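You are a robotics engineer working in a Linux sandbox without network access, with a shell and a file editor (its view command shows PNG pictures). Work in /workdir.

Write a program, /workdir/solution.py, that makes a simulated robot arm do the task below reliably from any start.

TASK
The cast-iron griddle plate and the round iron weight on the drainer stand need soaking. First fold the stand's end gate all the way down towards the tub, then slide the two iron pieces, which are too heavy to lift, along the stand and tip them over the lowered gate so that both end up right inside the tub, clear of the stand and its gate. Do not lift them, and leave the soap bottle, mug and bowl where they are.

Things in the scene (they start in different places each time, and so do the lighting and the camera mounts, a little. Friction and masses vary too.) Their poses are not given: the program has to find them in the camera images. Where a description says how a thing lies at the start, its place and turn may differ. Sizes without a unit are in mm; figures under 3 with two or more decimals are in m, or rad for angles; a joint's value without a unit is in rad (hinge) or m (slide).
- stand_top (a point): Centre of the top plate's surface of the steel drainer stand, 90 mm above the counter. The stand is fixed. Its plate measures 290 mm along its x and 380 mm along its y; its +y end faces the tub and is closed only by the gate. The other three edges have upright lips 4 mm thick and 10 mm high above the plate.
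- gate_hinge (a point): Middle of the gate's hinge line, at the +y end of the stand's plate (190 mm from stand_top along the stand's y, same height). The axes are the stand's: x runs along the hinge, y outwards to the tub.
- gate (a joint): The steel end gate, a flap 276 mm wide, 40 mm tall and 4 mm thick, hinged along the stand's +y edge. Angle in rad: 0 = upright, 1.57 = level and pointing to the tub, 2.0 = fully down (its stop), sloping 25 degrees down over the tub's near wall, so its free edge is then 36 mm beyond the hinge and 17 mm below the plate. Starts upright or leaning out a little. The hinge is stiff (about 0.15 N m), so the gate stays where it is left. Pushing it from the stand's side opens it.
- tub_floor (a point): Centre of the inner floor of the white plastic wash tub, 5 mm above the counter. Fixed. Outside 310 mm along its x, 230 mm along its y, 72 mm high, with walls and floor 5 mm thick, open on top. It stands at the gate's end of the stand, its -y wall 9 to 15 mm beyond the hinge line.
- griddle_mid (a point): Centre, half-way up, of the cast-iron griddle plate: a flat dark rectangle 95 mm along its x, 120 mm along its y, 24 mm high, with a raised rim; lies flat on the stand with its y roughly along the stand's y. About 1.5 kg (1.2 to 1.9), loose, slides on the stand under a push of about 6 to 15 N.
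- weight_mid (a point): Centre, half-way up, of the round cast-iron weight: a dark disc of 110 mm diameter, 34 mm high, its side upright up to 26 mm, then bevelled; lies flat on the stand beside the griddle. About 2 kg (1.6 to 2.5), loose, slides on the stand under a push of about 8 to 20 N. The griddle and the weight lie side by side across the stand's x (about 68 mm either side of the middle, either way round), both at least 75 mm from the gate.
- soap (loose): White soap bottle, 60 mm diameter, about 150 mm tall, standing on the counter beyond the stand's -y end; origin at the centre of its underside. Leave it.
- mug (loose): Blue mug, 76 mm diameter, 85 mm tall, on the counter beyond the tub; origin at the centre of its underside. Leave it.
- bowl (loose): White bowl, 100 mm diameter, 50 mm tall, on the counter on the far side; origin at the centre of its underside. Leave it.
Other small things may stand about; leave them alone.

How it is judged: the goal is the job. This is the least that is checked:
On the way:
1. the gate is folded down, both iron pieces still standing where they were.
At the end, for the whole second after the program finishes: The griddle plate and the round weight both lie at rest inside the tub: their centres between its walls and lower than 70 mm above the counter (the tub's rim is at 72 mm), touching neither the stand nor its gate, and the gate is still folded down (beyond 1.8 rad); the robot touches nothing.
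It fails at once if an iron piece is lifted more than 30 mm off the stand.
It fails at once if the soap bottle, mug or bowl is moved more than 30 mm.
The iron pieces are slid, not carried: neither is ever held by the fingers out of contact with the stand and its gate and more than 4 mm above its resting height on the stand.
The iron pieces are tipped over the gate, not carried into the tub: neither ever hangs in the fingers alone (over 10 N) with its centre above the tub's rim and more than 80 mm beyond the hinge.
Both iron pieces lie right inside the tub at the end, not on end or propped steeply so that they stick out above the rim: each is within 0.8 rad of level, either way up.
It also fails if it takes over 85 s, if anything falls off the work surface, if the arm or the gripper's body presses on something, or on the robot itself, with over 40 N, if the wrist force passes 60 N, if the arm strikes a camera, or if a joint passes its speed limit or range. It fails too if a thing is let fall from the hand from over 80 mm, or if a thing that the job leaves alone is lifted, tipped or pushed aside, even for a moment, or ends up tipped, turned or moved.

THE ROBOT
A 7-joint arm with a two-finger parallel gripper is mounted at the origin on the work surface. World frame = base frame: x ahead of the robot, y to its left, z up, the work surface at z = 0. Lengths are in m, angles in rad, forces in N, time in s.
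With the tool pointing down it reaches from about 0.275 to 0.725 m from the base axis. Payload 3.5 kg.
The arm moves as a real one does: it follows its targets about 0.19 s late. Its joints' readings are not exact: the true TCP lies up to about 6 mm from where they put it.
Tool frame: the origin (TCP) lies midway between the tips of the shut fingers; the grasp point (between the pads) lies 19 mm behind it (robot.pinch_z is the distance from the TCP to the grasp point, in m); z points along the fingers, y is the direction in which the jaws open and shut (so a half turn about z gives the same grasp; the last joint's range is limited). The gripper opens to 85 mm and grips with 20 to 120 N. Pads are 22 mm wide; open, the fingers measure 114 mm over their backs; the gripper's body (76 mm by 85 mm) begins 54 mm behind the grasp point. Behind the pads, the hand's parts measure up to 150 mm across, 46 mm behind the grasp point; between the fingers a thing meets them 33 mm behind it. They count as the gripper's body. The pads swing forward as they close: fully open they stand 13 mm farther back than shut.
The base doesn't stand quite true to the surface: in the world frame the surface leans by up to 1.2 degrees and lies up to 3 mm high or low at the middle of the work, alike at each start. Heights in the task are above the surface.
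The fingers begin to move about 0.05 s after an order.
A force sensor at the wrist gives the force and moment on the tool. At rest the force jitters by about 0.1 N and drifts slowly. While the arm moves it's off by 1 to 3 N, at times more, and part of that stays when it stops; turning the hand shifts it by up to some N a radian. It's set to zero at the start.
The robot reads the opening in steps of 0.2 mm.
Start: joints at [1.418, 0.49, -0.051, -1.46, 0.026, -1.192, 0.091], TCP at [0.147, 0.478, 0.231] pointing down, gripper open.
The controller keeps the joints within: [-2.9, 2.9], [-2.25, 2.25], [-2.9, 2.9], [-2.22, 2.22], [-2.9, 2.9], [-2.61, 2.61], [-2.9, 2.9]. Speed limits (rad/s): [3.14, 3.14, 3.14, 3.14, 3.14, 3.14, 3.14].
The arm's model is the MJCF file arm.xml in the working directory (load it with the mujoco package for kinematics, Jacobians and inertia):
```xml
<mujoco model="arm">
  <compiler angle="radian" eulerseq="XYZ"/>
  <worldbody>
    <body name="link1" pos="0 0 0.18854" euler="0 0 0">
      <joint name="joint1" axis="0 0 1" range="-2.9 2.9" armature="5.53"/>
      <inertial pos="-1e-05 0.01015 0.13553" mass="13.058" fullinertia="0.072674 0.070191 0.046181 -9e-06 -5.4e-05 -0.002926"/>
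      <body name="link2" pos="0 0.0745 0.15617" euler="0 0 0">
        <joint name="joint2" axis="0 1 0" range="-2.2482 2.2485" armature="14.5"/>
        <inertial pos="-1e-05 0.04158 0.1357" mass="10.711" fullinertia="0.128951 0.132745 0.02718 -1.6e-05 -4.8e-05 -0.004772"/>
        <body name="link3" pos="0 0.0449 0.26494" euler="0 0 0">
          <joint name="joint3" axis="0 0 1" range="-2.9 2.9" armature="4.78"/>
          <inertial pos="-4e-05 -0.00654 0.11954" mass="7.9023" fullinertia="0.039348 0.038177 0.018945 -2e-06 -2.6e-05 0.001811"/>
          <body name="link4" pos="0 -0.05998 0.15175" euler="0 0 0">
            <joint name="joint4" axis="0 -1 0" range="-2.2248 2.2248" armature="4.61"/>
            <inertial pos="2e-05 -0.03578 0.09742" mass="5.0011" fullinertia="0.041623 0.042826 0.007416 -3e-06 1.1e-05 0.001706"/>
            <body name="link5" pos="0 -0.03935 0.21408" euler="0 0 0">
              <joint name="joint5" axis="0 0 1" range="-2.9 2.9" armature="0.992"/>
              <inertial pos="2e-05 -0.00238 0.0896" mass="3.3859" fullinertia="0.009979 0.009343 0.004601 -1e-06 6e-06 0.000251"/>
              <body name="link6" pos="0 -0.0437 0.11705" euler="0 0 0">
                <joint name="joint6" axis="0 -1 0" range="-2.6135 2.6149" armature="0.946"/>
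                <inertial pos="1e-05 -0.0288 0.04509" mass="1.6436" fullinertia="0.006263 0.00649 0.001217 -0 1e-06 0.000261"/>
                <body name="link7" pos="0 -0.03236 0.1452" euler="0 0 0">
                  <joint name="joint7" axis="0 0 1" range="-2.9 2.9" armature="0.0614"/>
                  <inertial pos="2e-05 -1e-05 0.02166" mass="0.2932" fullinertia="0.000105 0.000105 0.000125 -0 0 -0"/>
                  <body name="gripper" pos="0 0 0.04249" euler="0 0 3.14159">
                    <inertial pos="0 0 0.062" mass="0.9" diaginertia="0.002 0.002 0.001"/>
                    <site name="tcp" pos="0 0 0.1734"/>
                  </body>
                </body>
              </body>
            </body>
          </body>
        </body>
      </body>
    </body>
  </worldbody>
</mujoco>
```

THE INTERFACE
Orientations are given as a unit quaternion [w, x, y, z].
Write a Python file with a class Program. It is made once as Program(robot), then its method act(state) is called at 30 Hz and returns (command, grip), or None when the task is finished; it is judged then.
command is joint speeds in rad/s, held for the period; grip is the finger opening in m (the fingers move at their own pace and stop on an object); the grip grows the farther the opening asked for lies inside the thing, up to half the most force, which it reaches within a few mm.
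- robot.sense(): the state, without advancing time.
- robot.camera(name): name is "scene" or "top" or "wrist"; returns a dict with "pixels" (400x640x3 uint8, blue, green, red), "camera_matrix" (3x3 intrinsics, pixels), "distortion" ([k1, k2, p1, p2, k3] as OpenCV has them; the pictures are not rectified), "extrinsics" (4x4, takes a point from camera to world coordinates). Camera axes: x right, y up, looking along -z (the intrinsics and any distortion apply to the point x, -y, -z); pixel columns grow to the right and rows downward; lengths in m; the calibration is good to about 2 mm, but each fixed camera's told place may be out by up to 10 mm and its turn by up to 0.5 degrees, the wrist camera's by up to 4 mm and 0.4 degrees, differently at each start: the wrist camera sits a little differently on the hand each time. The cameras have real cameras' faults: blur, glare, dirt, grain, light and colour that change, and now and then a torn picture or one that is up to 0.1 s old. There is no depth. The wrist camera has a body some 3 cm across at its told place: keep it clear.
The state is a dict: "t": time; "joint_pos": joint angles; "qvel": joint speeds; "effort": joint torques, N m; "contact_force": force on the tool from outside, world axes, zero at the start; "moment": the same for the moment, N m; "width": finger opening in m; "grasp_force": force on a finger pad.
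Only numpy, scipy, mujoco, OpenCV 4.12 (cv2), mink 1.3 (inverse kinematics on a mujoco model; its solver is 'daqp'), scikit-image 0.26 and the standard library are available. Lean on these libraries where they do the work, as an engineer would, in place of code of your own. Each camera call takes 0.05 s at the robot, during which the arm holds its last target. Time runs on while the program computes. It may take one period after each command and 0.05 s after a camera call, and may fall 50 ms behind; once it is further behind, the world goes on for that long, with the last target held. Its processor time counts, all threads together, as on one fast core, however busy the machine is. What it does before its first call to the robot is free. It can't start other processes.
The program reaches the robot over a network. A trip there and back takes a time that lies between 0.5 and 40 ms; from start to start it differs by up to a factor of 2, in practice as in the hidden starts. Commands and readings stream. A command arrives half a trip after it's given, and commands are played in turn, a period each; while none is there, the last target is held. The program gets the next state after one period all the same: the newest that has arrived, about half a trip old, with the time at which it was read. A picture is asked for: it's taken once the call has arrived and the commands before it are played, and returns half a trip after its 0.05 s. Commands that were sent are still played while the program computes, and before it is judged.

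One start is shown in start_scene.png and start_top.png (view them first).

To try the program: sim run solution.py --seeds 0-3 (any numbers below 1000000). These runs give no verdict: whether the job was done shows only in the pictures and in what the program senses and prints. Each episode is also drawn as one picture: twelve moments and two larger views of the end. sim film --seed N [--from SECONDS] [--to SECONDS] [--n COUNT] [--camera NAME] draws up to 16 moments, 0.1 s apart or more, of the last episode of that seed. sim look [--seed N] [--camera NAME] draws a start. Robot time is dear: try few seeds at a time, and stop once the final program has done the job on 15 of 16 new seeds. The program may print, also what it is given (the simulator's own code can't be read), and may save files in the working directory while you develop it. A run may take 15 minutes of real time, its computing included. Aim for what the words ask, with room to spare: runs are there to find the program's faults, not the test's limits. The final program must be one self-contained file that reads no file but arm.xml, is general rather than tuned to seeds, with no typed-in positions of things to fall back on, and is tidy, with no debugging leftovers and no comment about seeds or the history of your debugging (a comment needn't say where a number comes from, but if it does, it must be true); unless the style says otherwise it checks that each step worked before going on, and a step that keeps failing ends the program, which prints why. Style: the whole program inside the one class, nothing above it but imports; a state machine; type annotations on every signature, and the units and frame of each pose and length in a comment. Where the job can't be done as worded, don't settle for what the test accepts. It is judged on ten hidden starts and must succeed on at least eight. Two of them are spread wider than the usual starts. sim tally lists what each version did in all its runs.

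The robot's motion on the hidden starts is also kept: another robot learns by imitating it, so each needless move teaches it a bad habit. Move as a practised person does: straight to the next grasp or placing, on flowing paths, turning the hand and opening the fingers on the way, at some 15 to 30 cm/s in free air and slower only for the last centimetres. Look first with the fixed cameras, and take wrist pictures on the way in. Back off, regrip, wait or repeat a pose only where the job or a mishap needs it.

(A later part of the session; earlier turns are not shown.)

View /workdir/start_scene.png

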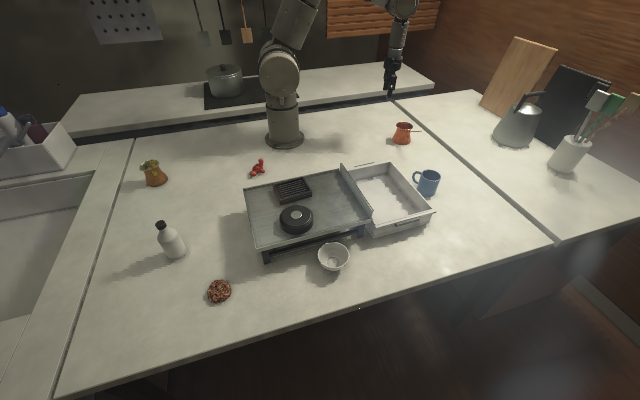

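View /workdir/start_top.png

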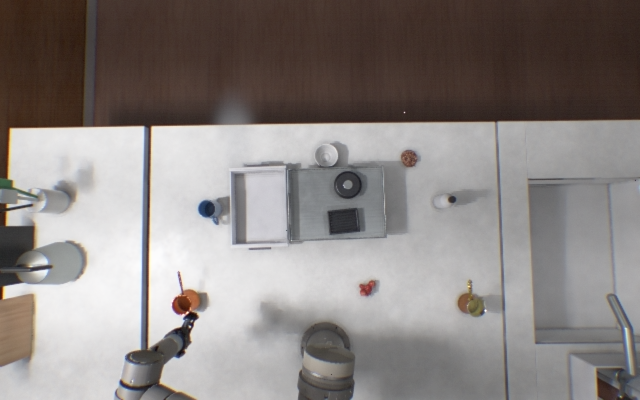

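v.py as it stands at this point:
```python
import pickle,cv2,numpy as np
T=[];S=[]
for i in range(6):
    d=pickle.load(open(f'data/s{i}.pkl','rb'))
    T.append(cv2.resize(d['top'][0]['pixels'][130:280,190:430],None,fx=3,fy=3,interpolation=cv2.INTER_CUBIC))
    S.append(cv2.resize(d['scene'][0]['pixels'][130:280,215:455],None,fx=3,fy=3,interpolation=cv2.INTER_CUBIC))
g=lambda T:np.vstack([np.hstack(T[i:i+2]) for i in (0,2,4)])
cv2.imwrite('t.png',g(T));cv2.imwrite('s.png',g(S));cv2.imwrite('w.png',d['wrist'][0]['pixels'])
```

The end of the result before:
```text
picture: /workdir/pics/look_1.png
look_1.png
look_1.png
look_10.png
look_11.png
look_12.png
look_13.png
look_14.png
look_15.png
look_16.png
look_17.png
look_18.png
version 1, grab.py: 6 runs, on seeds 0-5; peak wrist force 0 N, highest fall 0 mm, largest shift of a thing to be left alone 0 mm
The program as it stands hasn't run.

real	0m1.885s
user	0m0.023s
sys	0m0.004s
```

```bash
cd /workdir; cat > v.py <<'E'
import cv2,numpy as np
T=[]
for i in range(1,31):
    im=cv2.imread(f'pics/look_{i}.png'); 
    if i==1: print(im.shape)
    c=cv2.resize(im[120:290,190:440],None,fx=1.5,fy=1.5,interpolation=cv2.INTER_CUBIC)
    cv2.putText(c,str(i+5),(5,20),0,.7,(0,0,255),2);T.append(c)
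cv2.imwrite('t.png',np.vstack([np.hstack(T[i:i+5]) for i in range(0,30,5)]))
E
python v.py
```

View /workdir/t.png

```text
(400, 640, 3)
```

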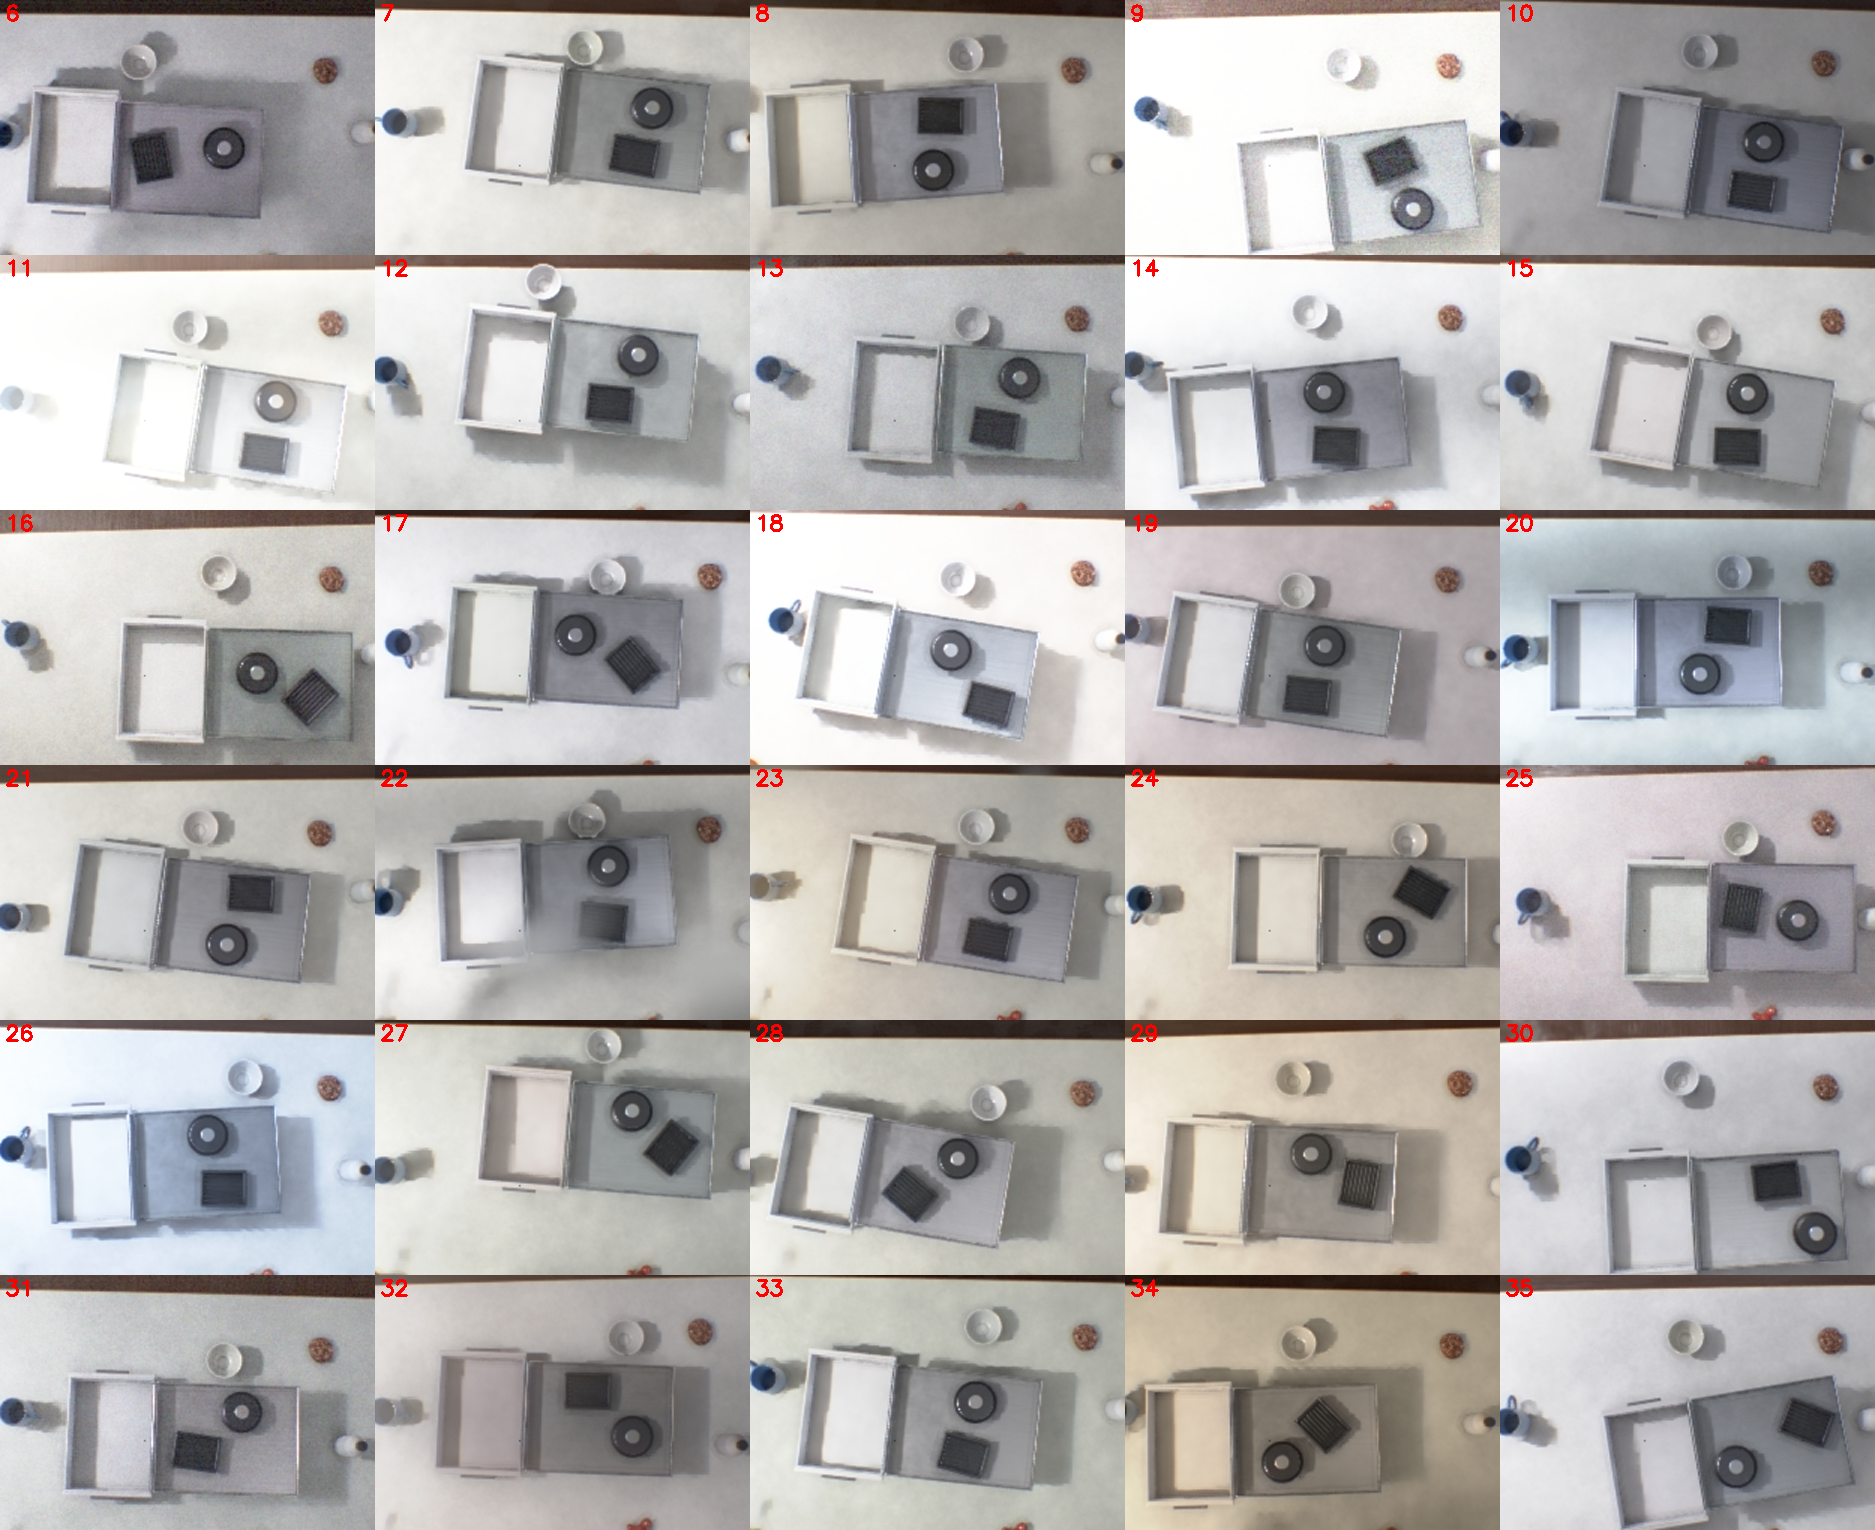

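```bash
cd /workdir; cat > mock.py <<'E'
import mujoco, numpy as np
def build(kind,mu,mut,yaw=0,gap=.05,mass=None,y0=-.12,muf=.8,tilt=0,k=20000):
    a=np.linspace(0,2*np.pi,32,endpoint=False)
    V=np.vstack([np.c_[r*np.cos(a),r*np.sin(a),np.full(32,z)] for r,z in((.055,-.017),(.055,.009),(.046,.017))])
    g={'g':f'<geom name="p" type="box" size=".0475 .06 .012" mass="{mass or 1.5}" friction="0.01"/>','w':f'<geom name="p" type="mesh" mesh="w" mass="{mass or 2}" friction="0.01"/>'}[kind]
    h={'g':.012,'w':.017}[kind]
    fing=''.join(f'<geom type="box" size=".0035 .011 .019" pos="{s*(gap/2+.0035)} 0 .019" friction="{muf}" mass=".1"/><geom type="box" size=".007 .0135 .025" pos="{s*(gap/2+.012)} 0 .05" friction="{muf}" mass=".1"/>' for s in(-1,1))
    x=f'''<mujoco><compiler angle="radian"/><option timestep=".001" cone="elliptic" impratio="10" integrator="implicitfast"/>
<default><geom solref=".005 1" solimp=".95 .99 .001"/></default>
<asset><mesh name="w" vertex="{' '.join(map(str,V.ravel()))}"/></asset><worldbody>
<geom name="st" type="box" size=".145 .19 .003" pos="0 -.19 .087" friction="{mu}"/>
<body pos="0 0 .088" euler="-2 0 0"><geom name="gate" type="box" size=".138 .002 .02" pos="0 0 .02" friction="{mu}"/></body>
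<geom type="box" size=".155 .115 .01" pos="0 .127 -.005" friction="{mut}"/>
<geom type="box" size=".155 .0025 .036" pos="0 .0145 .036" friction="{mut}"/><geom type="box" size=".155 .0025 .036" pos="0 .2395 .036" friction="{mut}"/>
<body name="p" pos="0.002 {y0} {.09+h}" euler="0 0 {yaw}"><freejoint/>{g}</body>
<body name="h" gravcomp="1"><joint type="slide" axis="0 1 0" armature="8"/><joint type="slide" axis="0 0 1" armature="8"/><inertial pos="0 0 0" mass=".1" diaginertia="1 1 1"/><body gravcomp="1" euler="{tilt} 0 0">{fing}</body></body>
</worldbody></mujoco>'''
    m=mujoco.MjModel.from_xml_string(x);return m,mujoco.MjData(m)
def run(m,d,path,k=20000,log=None,settle=.8):
    # path rows: y,z,speed
    P=np.array(path);T=np.r_[0,np.cumsum(np.linalg.norm(np.diff(P[:,:2],axis=0),axis=1)/P[1:,2])]
    d.qpos[7:]=P[0,:2];f=P[0,:2].copy();F=np.zeros(2);pk=0
    for i in range(int((T[-1]+settle)*1000)):
        tg=np.array([np.interp(i/1000,T,P[:,j]) for j in(0,1)]);v=(tg-f)/.08;f+=v*.001
        d.qfrc_applied[6:]=k*(f-d.qpos[7:])+700*(v-d.qvel[6:])
        mujoco.mj_step(m,d);F+=(d.qfrc_constraint[6:]-F)/30;pk=max(pk,np.hypot(*F))
        if log is not None and i%20==0: log.append(d.qpos.copy())
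    R=d.xmat[m.body('p').id].reshape(3,3);gid=m.geom('gate').id;pid=m.geom('p').id
    tg=any({c.geom1,c.geom2}=={gid,pid} for c in d.contact)
    return dict(y=d.qpos[1]*1e3,z=d.qpos[2]*1e3,ang=np.degrees(np.arccos(R[2,2])),gate=tg,F=pk)
fmt=lambda r:f"y{r['y']:4.0f} a{r['ang']:4.0f}{'G' if r['gate'] else ' '} F{r['F']:4.0f}"
CASES=[('w',0,.049),('g',0,.06),('g',1.5708,.0475)]
E
cat > e1.py <<'E'
from mock import *
print('stop once the centre is past the gate edge')
for kind,yaw,b in CASES:
  for v in(.05,.12,.2,.3,.4):
    o=[]
    for mu,mut in((.5,.3),(.5,.5),(.65,.65),(.8,.8),(.65,1)):
        m,d=build(kind,mu,mut,yaw,y0=-.15);o.append(fmt(run(m,d,[(-.15-b-.015,.098,0),(-.15-b,.098,.05),(.04-b-.005,.098,v)])))
    print(kind,yaw,v,' | '.join(o))
print('through')
for kind,yaw,b in CASES:
  for v in(.05,.12,.2,.3,.4):
    o=[]
    for mu,mut in((.5,.3),(.5,.5),(.65,.65),(.8,.8),(.65,1)):
        m,d=build(kind,mu,mut,yaw,y0=-.15);o.append(fmt(run(m,d,[(-.15-b-.015,.096,0),(-.15-b,.096,.05),(.01,.096,v),(.05,.078,v),(.13,.078,v)])))
    print(kind,yaw,v,' | '.join(o))
E
time python e1.py
```

```text
stop once the centre is past the gate edge
w 0 0.05 y  67 a  56G F  27 | y  67 a  56G F  27 | y 167 a 172  F  36 | y 133 a 180  F  61 | y 149 a 170  F  36
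w 0 0.12 y 156 a 180  F  26 | y 149 a 180  F  26 | y 138 a 180  F  37 | y 149 a 180  F  58 | y 138 a 180  F  37
w 0 0.2 y 155 a 176  F  28 | y 153 a 174  F  28 | y 134 a 178  F  44 | y 121 a 172  F  48 | y 133 a 178  F  44
w 0 0.3 y 162 a 179  F  30 | y 144 a 179  F  30 | y 131 a 178  F  34 | y 132 a 177  F  40 | y 130 a 177  F  34
w 0 0.4 y 171 a 180  F  27 | y 153 a 180  F  27 | y 171 a 160  F  33 | y 125 a 174  F  46 | y 147 a 140  F  33
g 0 0.05 y  78 a  41G F  16 | y  67 a  48G F  16 | y 154 a 180  F  23 | y 141 a 180  F  34 | y 154 a 180  F  23
g 0 0.12 y 154 a 180  F  17 | y 151 a 180  F  17 | y 143 a 180  F  21 | y 140 a 180  F  33 | y 143 a 180  F  21
g 0 0.2 y  60 a  55G F  16 | y  58 a  58G F  16 | y 144 a nan  F  23 | y 138 a nan  F  31 | y 143 a nan  F  23
g 0 0.3 y 162 a 180  F  16 | y 161 a nan  F  16 | y 153 a nan  F  25 | y 140 a nan  F  36 | y 153 a 180  F  25
g 0 0.4 y 171 a 180  F  17 | y 170 a 180  F  17 | y 155 a nan  F  22 | y 137 a 180  F  27 | y 155 a 180  F  22
g 1.5708 0.05 y 139 a 180  F  14 | y 138 a 180  F  14 | y 127 a nan  F  22 | y 130 a 180  F  35 | y 127 a 180  F  22
g 1.5708 0.12 y  67 a  55G F  15 | y  66 a  57G F  15 | y 134 a nan  F  23 | y 118 a 180  F  33 | y 133 a 180  F  23
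g 1.5708 0.2 y 142 a 180  F  16 | y 140 a 180  F  16 | y 119 a 180  F  24 | y 111 a nan  F  31 | y 119 a 180  F  24
g 1.5708 0.3 y 140 a nan  F  16 | y 137 a 180  F  16 | y 120 a 180  F  22 | y 110 a 180  F  32 | y 120 a 180  F  22
g 1.5708 0.4 y 149 a 180  F  19 | y 143 a 180  F  19 | y 130 a nan  F  27 | y 121 a nan  F  35 | y 130 a 180  F  27
through
w 0 0.05 y  89 a   0  F  26 | y  97 a   0  F  48 | y 156 a 180  F  38 | y 127 a 180  F  58 | y 142 a 180  F  38
w 0 0.12 y 152 a 180  F  27 | y 144 a 180  F  27 | y 134 a 180  F  36 | y 120 a 180  F  47 | y 136 a 180  F  36
w 0 0.2 y 152 a 180  F  30 | y 145 a 180  F  30 | y 142 a 180  F  39 | y 139 a 180  F  51 | y 130 a 180  F  39
w 0 0.3 y 177 a 180  F  25 | y 164 a 180  F  25 | y 177 a 180  F  41 | y 144 a 179  F  46 | y 168 a 180  F  41
w 0 0.4 y 172 a 179  F  29 | y 172 a 178  F  29 | y 181 a 180  F  37 | y 170 a 178  F  38 | y 181 a 172  F  37
g 0 0.05 y  93 a nan  F  15 | y 175 a 180  F 523 | y 157 a nan  F 523 | y 139 a nan  F  32 | y 157 a nan  F 522
g 0 0.12 y 152 a nan  F  16 | y 150 a 180  F  16 | y 142 a nan  F  23 | y 140 a nan  F  31 | y 142 a 180  F  23
g 0 0.2 y 159 a 180  F  15 | y 156 a 180  F  15 | y 153 a nan  F  22 | y 157 a nan  F  34 | y 153 a 180  F  22
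g 0 0.3 y 176 a 180  F  18 | y 175 a nan  F  18 | y 172 a nan  F  26 | y 172 a 180  F 532 | y 172 a 180  F  26
g 0 0.4 y 139 a   0  F  18 | y 185 a  54  F  38 | y 176 a nan  F  23 | y 176 a nan  F 487 | y 177 a 180  F  23
g 1.5708 0.05 y 140 a 180  F  14 | y 139 a nan  F  14 | y 139 a 180  F  23 | y 137 a nan  F  33 | y 139 a nan  F  23
g 1.5708 0.12 y 150 a 180  F  15 | y 147 a 180  F  15 | y 130 a 180  F  22 | y 115 a 180  F  34 | y 130 a nan  F  22
g 1.5708 0.2 y 139 a 180  F  17 | y 135 a 180  F  17 | y 120 a 180  F  25 | y 115 a 180  F  34 | y 120 a 180  F  25
g 1.5708 0.3 y 146 a 180  F  15 | y 141 a nan  F  15 | y 132 a 180  F  22 | y 125 a 180  F  31 | y 132 a nan  F  22
g 1.5708 0.4 y 161 a nan  F  16 | y 156 a 180  F  16 | y 154 a 180  F  25 | y 145 a nan  F  30 | y 154 a nan  F  25
/workdir/mock.py:30: RuntimeWarning: invalid value encountered in arccos
  return dict(y=d.qpos[1]*1e3,z=d.qpos[2]*1e3,ang=np.degrees(np.arccos(R[2,2])),gate=tg,F=pk)

real	0m13.859s
user	0m13.860s
sys	0m0.061s
```

```bash
cd /workdir; sed -i 's/np.arccos(R\[2,2\])/np.arccos(np.clip(R[2,2],-1,1))/; s/log.append(d.qpos.copy())/log.append(np.r_[d.qpos,F])/' mock.py
cat >> mock.py <<'E'
import cv2
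from scipy.spatial.transform import Rotation as Ro
def draw(log,kind,txt=''):
    im=np.full((300,620,3),255,np.uint8);px=lambda y,z:(int((y+.15)*1500),int(290-z*1500))
    for a,b in(((-.15,.09),(0,.09)),((0,.09),(.036,.073)),((.017,.072),(.017,.005)),((.017,.005),(.237,.005)),((.237,.005),(.237,.072))):cv2.line(im,px(*a),px(*b),0,2)
    a=np.linspace(0,2*np.pi,32)
    V=np.vstack([np.c_[r*np.cos(a),r*np.sin(a),np.full(32,z)] for r,z in((.055,-.017),(.055,.009),(.046,.017))]) if kind=='w' else np.array([[i*.0475,j*.06,k*.012] for i in(-1,1) for j in(-1,1) for k in(-1,1)])
    for n,q in enumerate(log):
        c=tuple(int(v) for v in cv2.applyColorMap(np.uint8([[255*n/len(log)]]),cv2.COLORMAP_JET)[0,0])
        cv2.circle(im,px(q[7]+.011,q[8]),2,(0,0,0),-1)
        cv2.circle(im,(px(q[7]+.011,0)[0],int(70+q[9])),1,(0,0,255),-1);cv2.circle(im,(px(q[7]+.011,0)[0],int(70-q[10])),1,(255,0,0),-1)
        if n%3:continue
        W=Ro.from_quat(q[3:7],scalar_first=True).apply(V)+q[:3]
        cv2.polylines(im,[cv2.convexHull(np.array([px(*w[1:]) for w in W]))],True,c,1)
    cv2.putText(im,txt,(250,20),0,.5,0);return im
E
cat > e2.py <<'E'
from mock import *
R=[]
for kind,yaw,b in CASES:
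    o=[]
    for mu,mut in((.5,.5),(.8,.8)):
        m,d=build(kind,mu,mut,yaw,y0=-.05);L=[];r=run(m,d,[(-.05-b-.015,.098,0),(-.05-b,.098,.05),(.04-b-.005,.098,.08)],log=L);o.append(draw(L,kind,f'{mu} '+fmt(r)))
    R.append(np.hstack(o))
cv2.imwrite('t.png',np.vstack(R))
E
python e2.py
```

View /workdir/t.png

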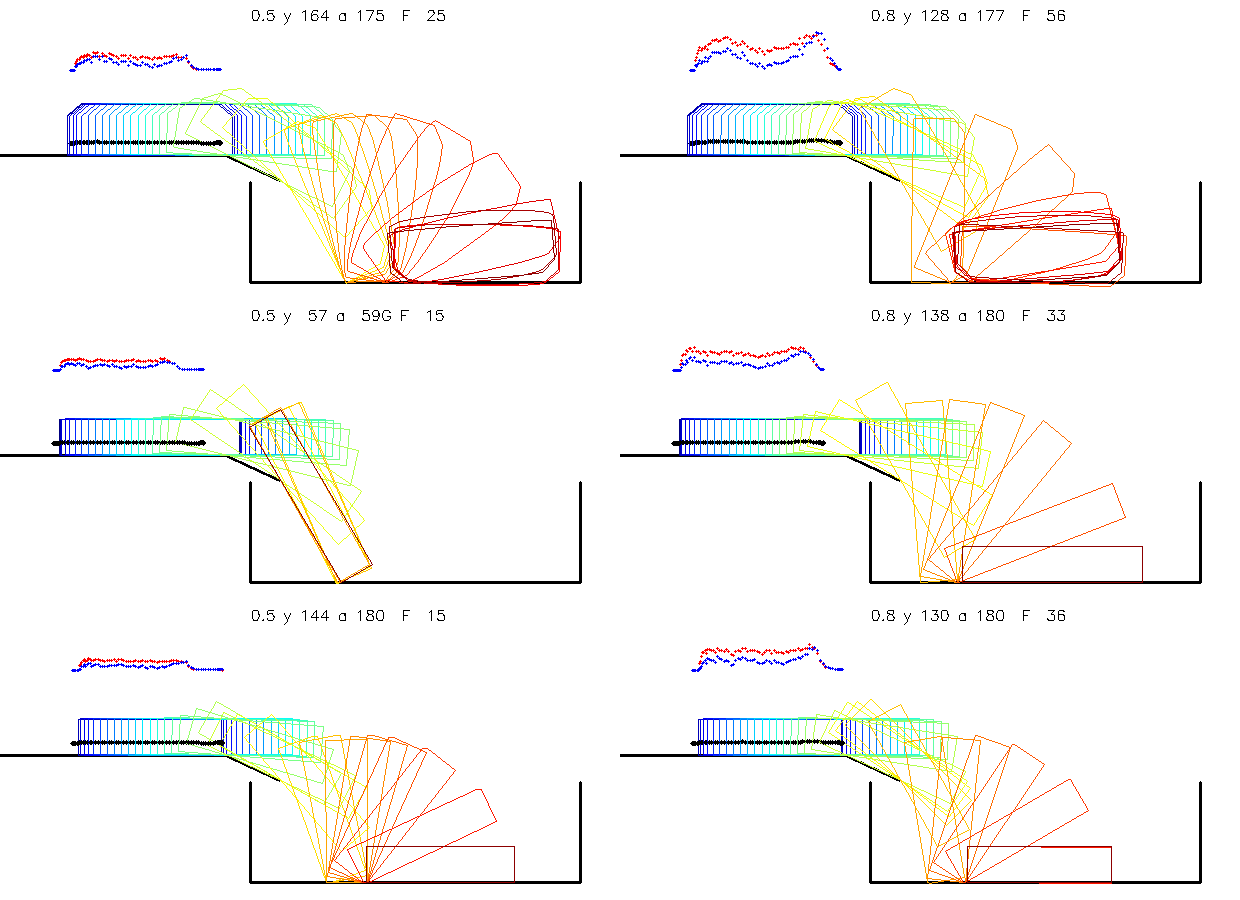

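```bash
cd /workdir; mkdir -p looks; for i in $(seq 1 30); do cp pics/look_$i.png looks/$((i+5)).png; done
cat > coarse.py <<'E'
import cv2, numpy as np
from scipy.spatial.transform import Rotation
class C:
    @staticmethod
    def frame(pos, rotvec):
        T=np.eye(4);T[:3,:3]=cv2.Rodrigues(np.asarray(rotvec,float))[0];T[:3,3]=pos;return T
    @staticmethod
    def project(shot,cam,pts):
        p=(pts-cam[:3,3])@cam[:3,:3]
        d=np.maximum(-p[...,2],1e-3);x=np.clip(p[...,0]/d,-1.2,1.2);y=np.clip(-p[...,1]/d,-.8,.8)
        k1,k2,p1,p2,k3=shot['distortion'];r=x*x+y*y;g=1+r*(k1+r*(k2+r*k3));K=np.asarray(shot['camera_matrix'])
        return np.stack([K[0,0]*(x*g+2*p1*x*y+p2*(r+2*x*x))+K[0,2],K[1,1]*(y*g+p1*(r+2*y*y)+2*p2*x*y)+K[1,2]],-1)
    def plan_view(s,shot,cam,xs,ys,z):
        X,Y=np.meshgrid(xs,ys);uv=s.project(shot,cam,np.dstack([X,Y,np.full_like(X,z)])).astype(np.float32)
        return cv2.remap(shot['pixels'].astype(np.float32),uv,None,cv2.INTER_LINEAR,borderMode=cv2.BORDER_REPLICATE)
    def find_stand(s,shot):
        c=.004;ax=np.arange(-150,151)*c;mid=np.array([.5,0])
        g=cv2.GaussianBlur(np.log(s.plan_view(shot,np.array(shot['extrinsics']),ax+mid[0],ax+mid[1],.09).mean(2)+20),(0,0),.8)
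        best=(-1,)
        for yaw in np.arange(-.7,.701,.025):
            M=cv2.getRotationMatrix2D((150,150),np.degrees(yaw),1);r=cv2.warpAffine(g,M,(301,301),borderMode=cv2.BORDER_REPLICATE)
            gx=np.abs(cv2.blur(cv2.Sobel(r,-1,1,0),(1,9)));gy=np.abs(cv2.blur(cv2.Sobel(r,-1,0,1),(9,1)))
            gx=gx/(gx+.2);gy=gy/(gy+.2)
            side=cv2.dilate(cv2.blur(gx,(1,95)),np.ones((1,2)));tside=cv2.dilate(cv2.blur(gx,(1,55)),np.ones((1,9)));end=cv2.dilate(cv2.blur(gy,(71,1)),np.ones((3,1)))
            at=lambda im,x,y:np.roll(im,(-round(y/c),-round(x/c)),(0,1))
            sc=at(side,-.144,0)+at(side,.144,0)+at(end,0,-.19)+at(end,0,.192)+.5*(at(tside,-.155,.32)+at(tside,.155,.32)+at(end,0,.428))
            m=cv2.blur(r,(55,45));sc+=np.clip(at(m,0,.32)-at(m,0,0),-.3,.3)*2
            _,v,_,(i,j)=cv2.minMaxLoc(sc[60:-108,60:-60])
            if v>best[0]:
                T=s.frame([*mid,.09],[0,0,yaw]);best=(v,(T@[ax[i+60],ax[j+60]+.19,0,1])[:3],yaw)
        return best
    def outline(s,k,p):
        if k=='weight':
            a=np.linspace(0,2*np.pi,32,endpoint=False);o=.055*np.c_[np.cos(a),np.sin(a)]
        else:o=np.array([[1,1],[-1,1],[-1,-1],[1,-1]])*[.0475,.06]
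        c,n=np.cos(p[2]),np.sin(p[2]);return o@[[c,n],[-n,c]]+p[:2]
    def find_pieces(s,shot,cam):
        c=.002;xs=np.arange(-.2,.2,c);ys=np.arange(-.44,.04,c)
        g=np.log(s.plan_view(shot,cam,xs,ys,.024).mean(2)+20)
        g=cv2.morphologyEx(g,cv2.MORPH_OPEN,np.ones((4,4)),anchor=(-1,-1)) if 0 else g
        out={}
        for k,yaws in(('weight',[0]),('griddle',np.arange(0,np.pi,np.pi/36))):
            best=(-9,)
            for yaw in yaws:
                m=np.zeros((91,91),np.uint8);cv2.fillConvexPoly(m,np.round((s.outline(k,np.array([0,0,yaw]))/c+45)*16).astype(np.int32),1,shift=4)
                K=cv2.getStructuringElement(cv2.MORPH_ELLIPSE,(9,9))
                o=(cv2.dilate(m,K)-m).astype(np.float32);i=(m-cv2.erode(m,K)).astype(np.float32);ker=o/o.sum()-i/i.sum()
                if k=='weight':
                    b=cv2.circle(np.zeros_like(o),(45,45),7,1,-1);r=cv2.circle(np.zeros_like(o),(45,45),14,1,4);ker+=.5*(b/b.sum()-r/r.sum())
                sc=cv2.filter2D(g,-1,ker);X,Y=np.meshgrid(xs,ys);ok=(abs(X)<.105)&(Y>-.34)&(Y<-.04)
                for p in out.values():ok&=np.hypot(X-p[0],Y-p[1])>.095
                _,v,_,(a,b)=cv2.minMaxLoc(sc,ok.astype(np.uint8))
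                if v>best[0]:best=(v,xs[a],ys[b],yaw)
            out[k]=np.array([*best[1:],best[0]])
        return out
if __name__=='__main__':
    import pickle,time
    s=C();T=[]
    for i in range(36):
        sh=dict(pickle.load(open(f'data/s{min(i,5)}.pkl','rb'))['top'][0])
        if i>5: sh['pixels']=cv2.imread(f'looks/{i}.png')
        t=time.process_time();v,p,yaw=s.find_stand(sh);t1=time.process_time();cam=np.linalg.inv(s.frame(p,[0,0,yaw]))@sh['extrinsics'];P=s.find_pieces(sh,cam)
        print(i,round(v,2),p.round(3),round(yaw,3),[q.round(3).tolist() for q in P.values()],round(t1-t,2),round(time.process_time()-t1,2))
        im=cv2.resize(sh['pixels'],None,fx=1.25,fy=1.25)
        for o,z in[(np.array([[-.145,0],[.145,0],[.145,-.38],[-.145,-.38]]),0)]+[(s.outline(k,q),.024) for k,q in P.items()]:
            cv2.polylines(im,[np.int32((s.project(sh,cam,np.c_[o,np.full(len(o),z)])*1.25+.125)*16)],True,(0,0,255),1,cv2.LINE_AA,4)
        T.append(im[160:375,240:550])
    cv2.imwrite('t.png',np.vstack([np.hstack(T[i:i+6]) for i in range(0,36,6)]))
E
python coarse.py
```

View /workdir/t.png

```text
0 4.35 [0.572 0.038 0.09 ] -0.175 [[-0.048, -0.138, 0.0, 0.761], [0.06, -0.278, 1.571, 0.35]] 0.14 0.12
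1 4.72 [0.516 0.243 0.09 ] 0.15 [[-0.01, -0.092, 0.0, 0.542], [-0.034, -0.254, 0.524, 0.262]] 0.12 0.11
2 4.78 [0.591 0.065 0.09 ] -0.15 [[-0.072, -0.186, 0.0, 0.735], [0.038, -0.312, 1.745, 0.292]] 0.11 0.11
3 4.55 [0.569 0.124 0.09 ] 0.025 [[-0.074, -0.234, 0.0, 0.759], [0.062, -0.192, 0.0, 0.354]] 0.11 0.12
4 4.48 [0.558 0.034 0.09 ] -0.15 [[0.068, -0.166, 0.0, 0.691], [-0.066, -0.196, 0.0, 0.341]] 0.11 0.11
5 4.35 [0.511 0.194 0.09 ] -0.075 [[-0.074, -0.14, 0.0, 0.696], [0.062, -0.118, 0.087, 0.274]] 0.11 0.11
6 4.25 [0.536 0.203 0.09 ] -0.1 [[0.038, -0.272, 0.0, 0.873], [0.0, -0.088, 1.833, 0.384]] 0.11 0.11
7 4.55 [0.626 0.028 0.09 ] -0.15 [[0.058, -0.232, 0.0, 0.696], [-0.07, -0.204, 3.054, 0.373]] 0.1 0.11
8 4.62 [0.556 0.237 0.09 ] 0.05 [[-0.074, -0.198, 0.0, 0.837], [0.066, -0.23, 3.054, 0.423]] 0.11 0.11
9 4.25 [ 0.442 -0.028  0.09 ] 0.1 [[-0.074, -0.196, 0.0, 0.742], [0.052, -0.156, 0.262, 0.374]] 0.11 0.11
10 4.41 [0.525 0.002 0.09 ] -0.175 [[0.066, -0.166, 0.0, 0.651], [-0.064, -0.162, 0.0, 0.306]] 0.11 0.12
11 3.65 [ 0.511 -0.008  0.09 ] -0.15 [[0.066, -0.188, 0.0, 0.508], [-0.07, -0.178, 3.054, 0.274]] 0.12 0.12
12 4.45 [0.635 0.046 0.09 ] -0.125 [[0.062, -0.214, 0.0, 0.716], [-0.072, -0.156, 0.0, 0.373]] 0.12 0.11
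13 4.29 [0.565 0.009 0.09 ] -0.075 [[0.06, -0.196, 0.0, 0.661], [-0.074, -0.138, 3.054, 0.342]] 0.11 0.11
14 4.43 [0.496 0.158 0.09 ] 0.075 [[0.068, -0.172, 0.0, 0.695], [-0.074, -0.192, 2.967, 0.334]] 0.11 0.11
15 4.28 [0.533 0.025 0.09 ] -0.175 [[0.064, -0.148, 0.0, 0.843], [-0.074, -0.142, 0.087, 0.414]] 0.11 0.11
16 4.47 [ 0.49  -0.034  0.09 ] -0.05 [[0.024, -0.12, 0.0, 0.765], [-0.036, -0.26, 0.785, 0.328]] 0.11 0.11
17 4.47 [0.587 0.092 0.09 ] -0.075 [[0.028, -0.102, 0.0, 0.658], [-0.038, -0.254, 2.356, 0.345]] 0.11 0.11
18 4.32 [0.543 0.149 0.09 ] -0.175 [[0.054, -0.154, 0.0, 0.697], [-0.07, -0.274, 3.054, 0.396]] 0.1 0.11
19 4.68 [0.548 0.18  0.09 ] -0.175 [[0.064, -0.18, 0.0, 0.631], [-0.068, -0.16, 0.087, 0.31]] 0.11 0.11
20 4.68 [0.568 0.154 0.09 ] 0.0 [[-0.06, -0.162, 0.0, 0.737], [0.062, -0.242, 3.054, 0.36]] 0.1 0.11
21 4.63 [0.563 0.094 0.09 ] -0.15 [[-0.07, -0.182, 0.0, 0.768], [0.07, -0.232, 0.087, 0.341]] 0.1 0.11
22 4.12 [0.593 0.116 0.09 ] 0.025 [[0.07, -0.216, 0.0, 0.669], [-0.072, -0.196, 2.967, 0.223]] 0.11 0.11
23 4.44 [0.57  0.041 0.09 ] -0.2 [[0.066, -0.194, 0.0, 0.711], [-0.058, -0.164, 3.054, 0.353]] 0.11 0.11
24 4.62 [ 0.564 -0.009  0.09 ] -0.05 [[-0.072, -0.156, 0.0, 0.859], [0.046, -0.248, 2.618, 0.432]] 0.11 0.11
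25 4.18 [ 0.543 -0.043  0.09 ] -0.025 [[-0.012, -0.216, 0.0, 0.69], [0.018, -0.076, 1.396, 0.262]] 0.11 0.11
26 4.33 [0.56 0.16 0.09] 0.025 [[0.068, -0.192, 0.0, 0.658], [-0.074, -0.232, 3.054, 0.325]] 0.11 0.11
27 4.33 [ 0.64  -0.004  0.09 ] -0.1 [[0.068, -0.148, 0.0, 0.753], [-0.018, -0.26, 0.96, 0.391]] 0.11 0.11
28 4.46 [0.551 0.212 0.09 ] -0.2 [[0.068, -0.232, 0.0, 0.762], [-0.042, -0.13, 2.618, 0.369]] 0.11 0.11
29 4.53 [0.526 0.185 0.09 ] -0.075 [[0.07, -0.154, 0.0, 0.64], [0.002, -0.286, 1.484, 0.329]] 0.11 0.11
30 4.65 [0.436 0.    0.09 ] 0.025 [[-0.068, -0.3, 0.0, 0.831], [0.07, -0.208, 0.087, 0.415]] 0.1 0.11
31 4.56 [0.521 0.105 0.09 ] -0.05 [[0.064, -0.218, 0.0, 0.671], [-0.042, -0.112, 3.054, 0.324]] 0.11 0.11
32 4.41 [0.574 0.114 0.09 ] -0.05 [[-0.05, -0.272, 0.0, 0.541], [0.066, -0.158, 0.0, 0.25]] 0.11 0.11
33 4.67 [0.558 0.14  0.09 ] -0.125 [[0.07, -0.208, 0.0, 0.734], [-0.066, -0.196, 2.967, 0.33]] 0.11 0.11
34 4.77 [0.504 0.226 0.09 ] 0.0 [[-0.054, -0.124, 0.0, 0.734], [0.04, -0.232, 2.356, 0.332]] 0.11 0.12
35 4.67 [ 0.47  -0.011  0.09 ] 0.175 [[-0.05, -0.08, 0.0, 0.61], [0.024, -0.286, 2.618, 0.317]] 0.12 0.12
```

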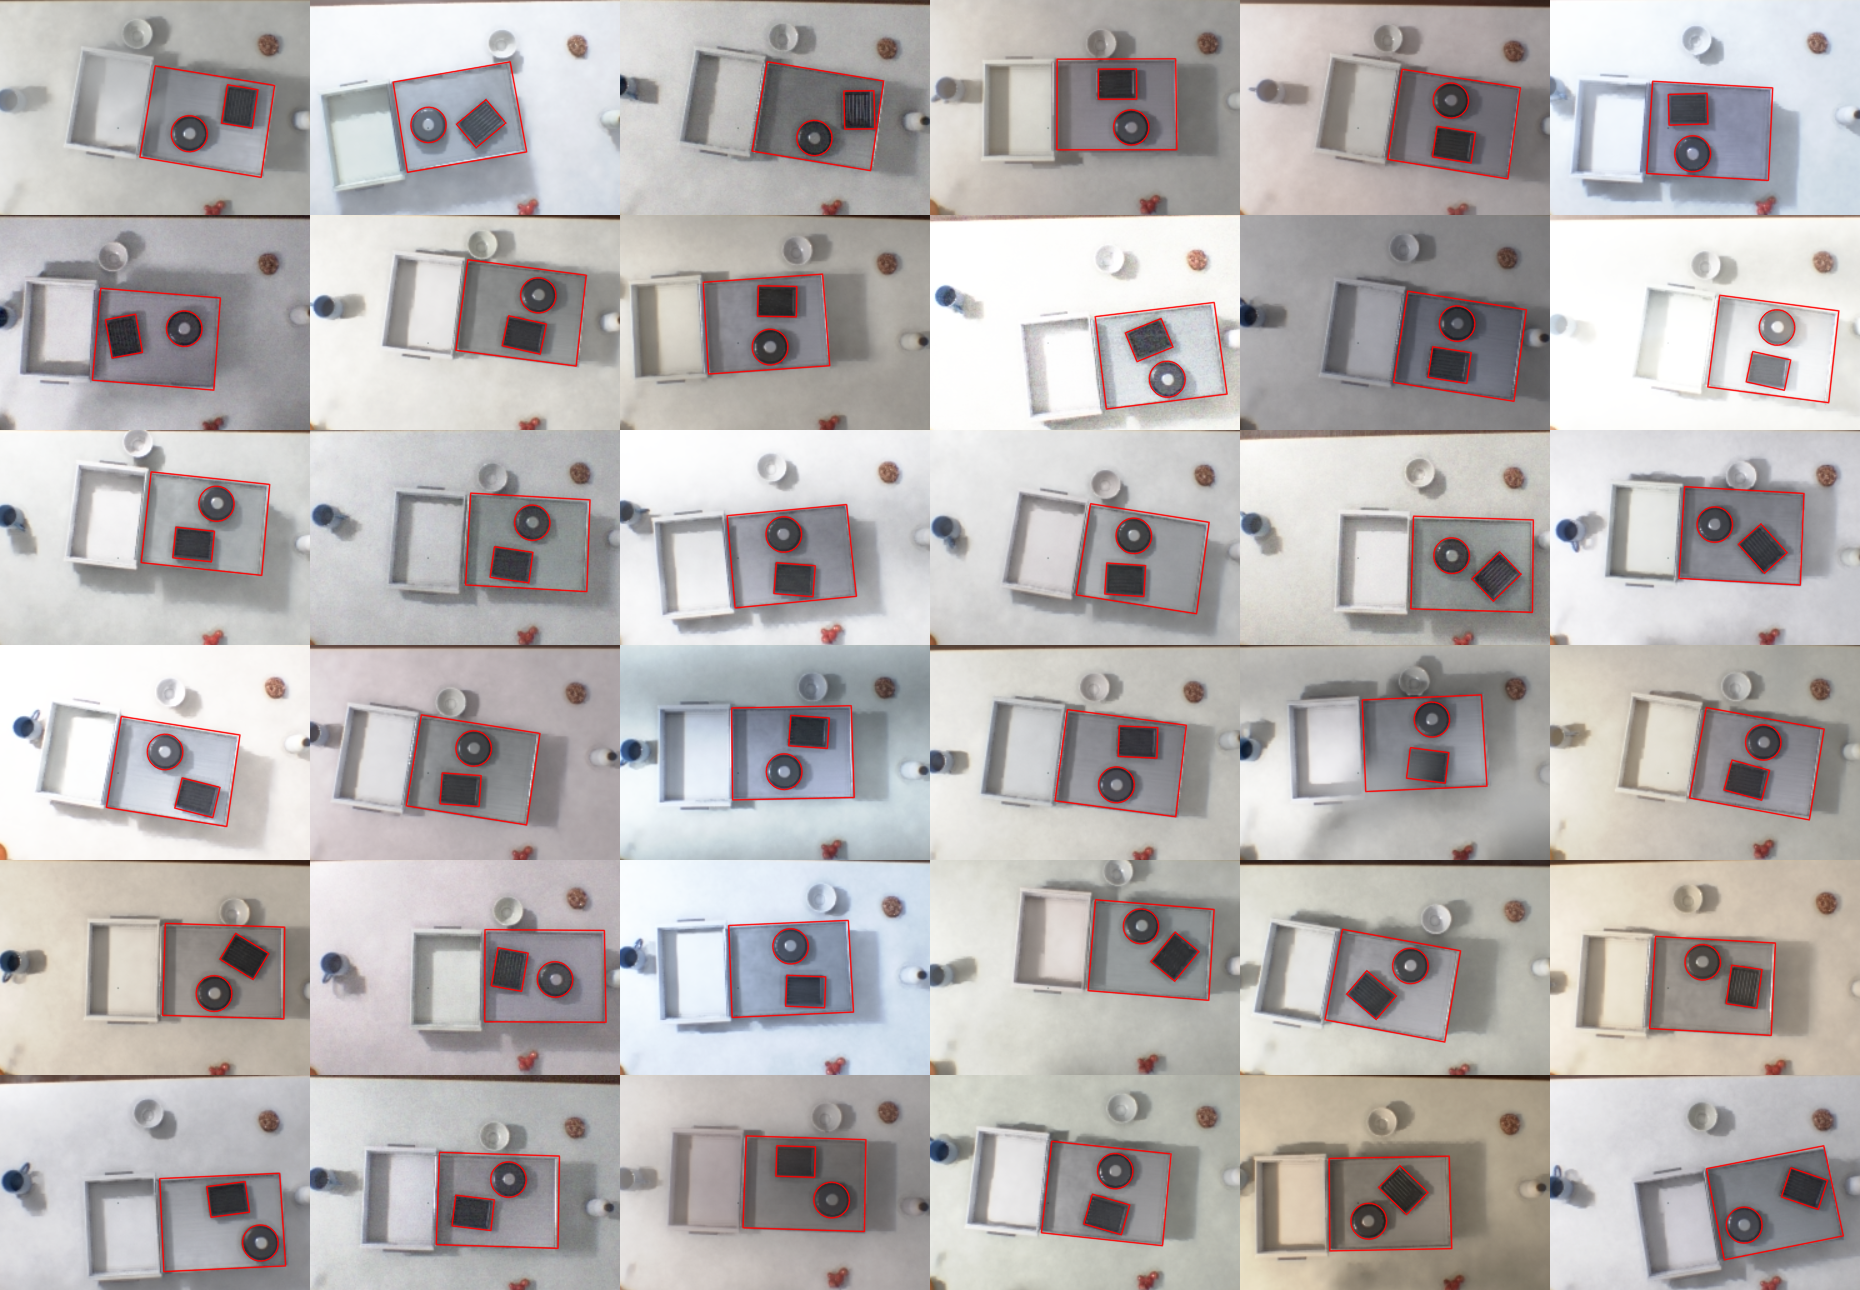

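```bash
cd /workdir; sed '/^if __name__/,$d' coarse.py > base.py; cat >> base.py <<'E'
import mujoco, mink, pickle
class B(C):
    def __init__(s,robot):
        s.m=mujoco.MjModel.from_xml_path('arm.xml');s.d=mujoco.MjData(s.m);s.cfg=mink.Configuration(s.m)
        s.task=mink.FrameTask('tcp','site',1.,.5);s.post=mink.PostureTask(s.m,[1e-4,1e-4,2e-2,1e-4,1e-4,1e-4,1e-4],gain=.05)
        s.r=robot;s.g=s.main();s.log=[];s.shots=[];s.grip=0.;s.tag=''
    def fk(s,q):
        s.d.qpos[:]=q;mujoco.mj_kinematics(s.m,s.d);T=np.eye(4);T[:3,:3]=s.d.site_xmat[0].reshape(3,3);T[:3,3]=s.d.site_xpos[0];return T
    def here(s):
        T=np.linalg.inv(s.S)@s.fk(s.st['joint_pos']);return np.r_[T[:3,3],np.arctan2(T[1,1]*s.sg,T[0,1]*s.sg)]
    def act(s,st):
        s.st=st;c=next(s.g,None)
        if c is None: pickle.dump((s.log,s.shots,s.S),open('data/x.pkl','wb'));return None
        s.log.append((s.tag,np.r_[st['t'],s.ref,s.here(),s.S[:3,:3].T@st['contact_force'],st['width'],s.cfg.q-st['joint_pos']]));return c,s.grip
    def step(s,p):
        s.ref=np.array(p,float);R=np.array([[0,s.sg,0],[s.sg,0,0],[0,0,-1.]]);T=s.S@s.frame(p[:3],[0,0,p[3]]);T[:3,:3]=T[:3,:3]@R
        s.task.set_target(mink.SE3.from_matrix(T));v=np.clip(mink.solve_ik(s.cfg,[s.task,s.post],1/30,'daqp',1e-6),-1.5,1.5);s.cfg.integrate_inplace(v,1/30);return v
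    def go(s,p,v,stop=25,ease=True):
        a=s.ref.copy();p=np.array(p,float);n=int(max(np.linalg.norm(p[:3]-a[:3])/v,abs(p[3]-a[3]),.5*ease)*30)+1;f0=s.st['contact_force'].copy()
        for i in range(1,n+1):
            u=i/n;yield s.step(a+(p-a)*(u*u*(3-2*u) if ease else u))
            if np.linalg.norm(s.st['contact_force']-f0)>stop:
                print(s.tag,'stop',round(s.st['t'],2),s.here().round(4),s.ref.round(4),(s.st['contact_force']-f0).round(1));return True
    def wait(s,t):
        for i in range(int(t*30)):yield s.step(s.ref)
    def snap(s,n='wrist'):
        sh=s.r.camera(n);sh['n']=n;sh['T']=s.fk(s.st['joint_pos']);sh['t']=s.st['t'];sh['w']=s.st['width'];s.shots.append(sh);return sh
    def start(s):
        sh=s.snap('top');s.snap('scene');v,p,yaw=s.find_stand(sh);s.S=s.frame(p,[0,0,yaw]);s.P=s.find_pieces(sh,np.linalg.inv(s.S)@sh['extrinsics'])
        q=s.st['joint_pos'];s.cfg.update(q);s.post.set_target(q*[1,1,0,1,1,1,1]);s.sg=np.sign(s.fk(q)[0,1]);s.ref=s.here();print(s.sg,s.ref,s.P)
E
cat > x1.py <<'E'
class Program(B):
    def touch(s,x,y):
        s.tag='touch';yield from s.go([x,y,.06,0],.15);yield from s.wait(.4);s.snap();yield from s.go([x,y,.016,0],.1);yield from s.wait(.3)
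        yield from s.go([x,y,-.02,0],.012,3,False);yield from s.go([x,y,.06,0],.1,99)
    def main(s):
        s.start();s.tag='fly'
        for p in([0,.05,.16,0],[0,-.03,.12,0],[0,-.2,.16,0],[0,-.33,.12,0]):
            yield from s.go(p,.2);yield from s.wait(.5);s.snap()
        for x,y in((.09,-.34),(-.09,-.34),(-.09,-.06),(.09,-.06)): yield from s.touch(x,y)
        s.tag='gate';yield from s.go([0,-.04,.06,0],.15);yield from s.go([0,-.04,.022,0],.1);yield from s.wait(.3)
        yield from s.go([0,.01,.018,0],.03,20,False);yield from s.go([0,.03,.010,0],.03,20,False);yield from s.go([0,.03,-.025,0],.012,15,False)
        yield from s.go([0,.0,.08,0],.1,99);yield from s.wait(.4);s.snap();s.snap('scene');s.snap('top');s.grip=.05
        for k,b in(('griddle',.06),('weight',.049)):
            s.tag=k;x,y=s.P[k][:2];yield from s.go([x,y-b-.04,.07,0],.2);yield from s.wait(.4);s.snap();yield from s.go([x,y-b-.04,.013,0],.08);yield from s.wait(.3);s.snap()
            for p in([x,-b-.011,.013,0],[x,-b+.005,.028,0],[x,-b+.045,.028,0]):
                if (yield from s.go(p,.05,32,False)):break
            yield from s.wait(.6);s.snap();yield from s.go([x,-.02,.09,0],.1,99);yield from s.wait(.3);s.snap();s.snap('scene');s.snap('top')
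E
cat base.py x1.py > exp.py; sim run exp.py --seeds 3
```

```text
seed 3: ran (60.08 s, 0.2 s of it while the program computed)
  peaks (forces smoothed over 0.04 s; joint_speed as a share of its limit): {'wrist_N': 27.41, 'joint_speed': 0.34}
  printed:
    1.0 [-0.41462892  0.3642209   0.13709367 -0.32152814] {'weight': array([-0.074     , -0.234     ,  0.        ,  0.75873005]), 'griddle': array([ 0.062     , -0.192     ,  0.        ,  0.35443881])}
    touch stop 11.85 [ 9.160e-02 -3.417e-01 -5.500e-03 -3.000e-04] [ 0.09   -0.34   -0.0137  0.    ] [0.4 0.5 5. ]
    touch stop 17.52 [-8.850e-02 -3.419e-01 -5.200e-03 -3.000e-04] [-0.09   -0.34   -0.0121  0.    ] [-1.8  2.7 10.6]
    touch stop 23.51 [-0.0878 -0.0605 -0.0019 -0.0003] [-0.09   -0.06   -0.0085  0.    ] [-3.5  0.7  7.9]
    touch stop 28.93 [ 0.0922 -0.0611 -0.0022 -0.0008] [ 0.09   -0.06   -0.0101  0.    ] [-0.7  1.1  8. ]
    gate stop 35.17 [ 0.0025  0.0313 -0.0016 -0.0001] [ 0.      0.03   -0.0091  0.    ] [-4.4 12.2  8.1]
seed 3 drawn, picture: /workdir/pics/film_7_3.png
1 run
```

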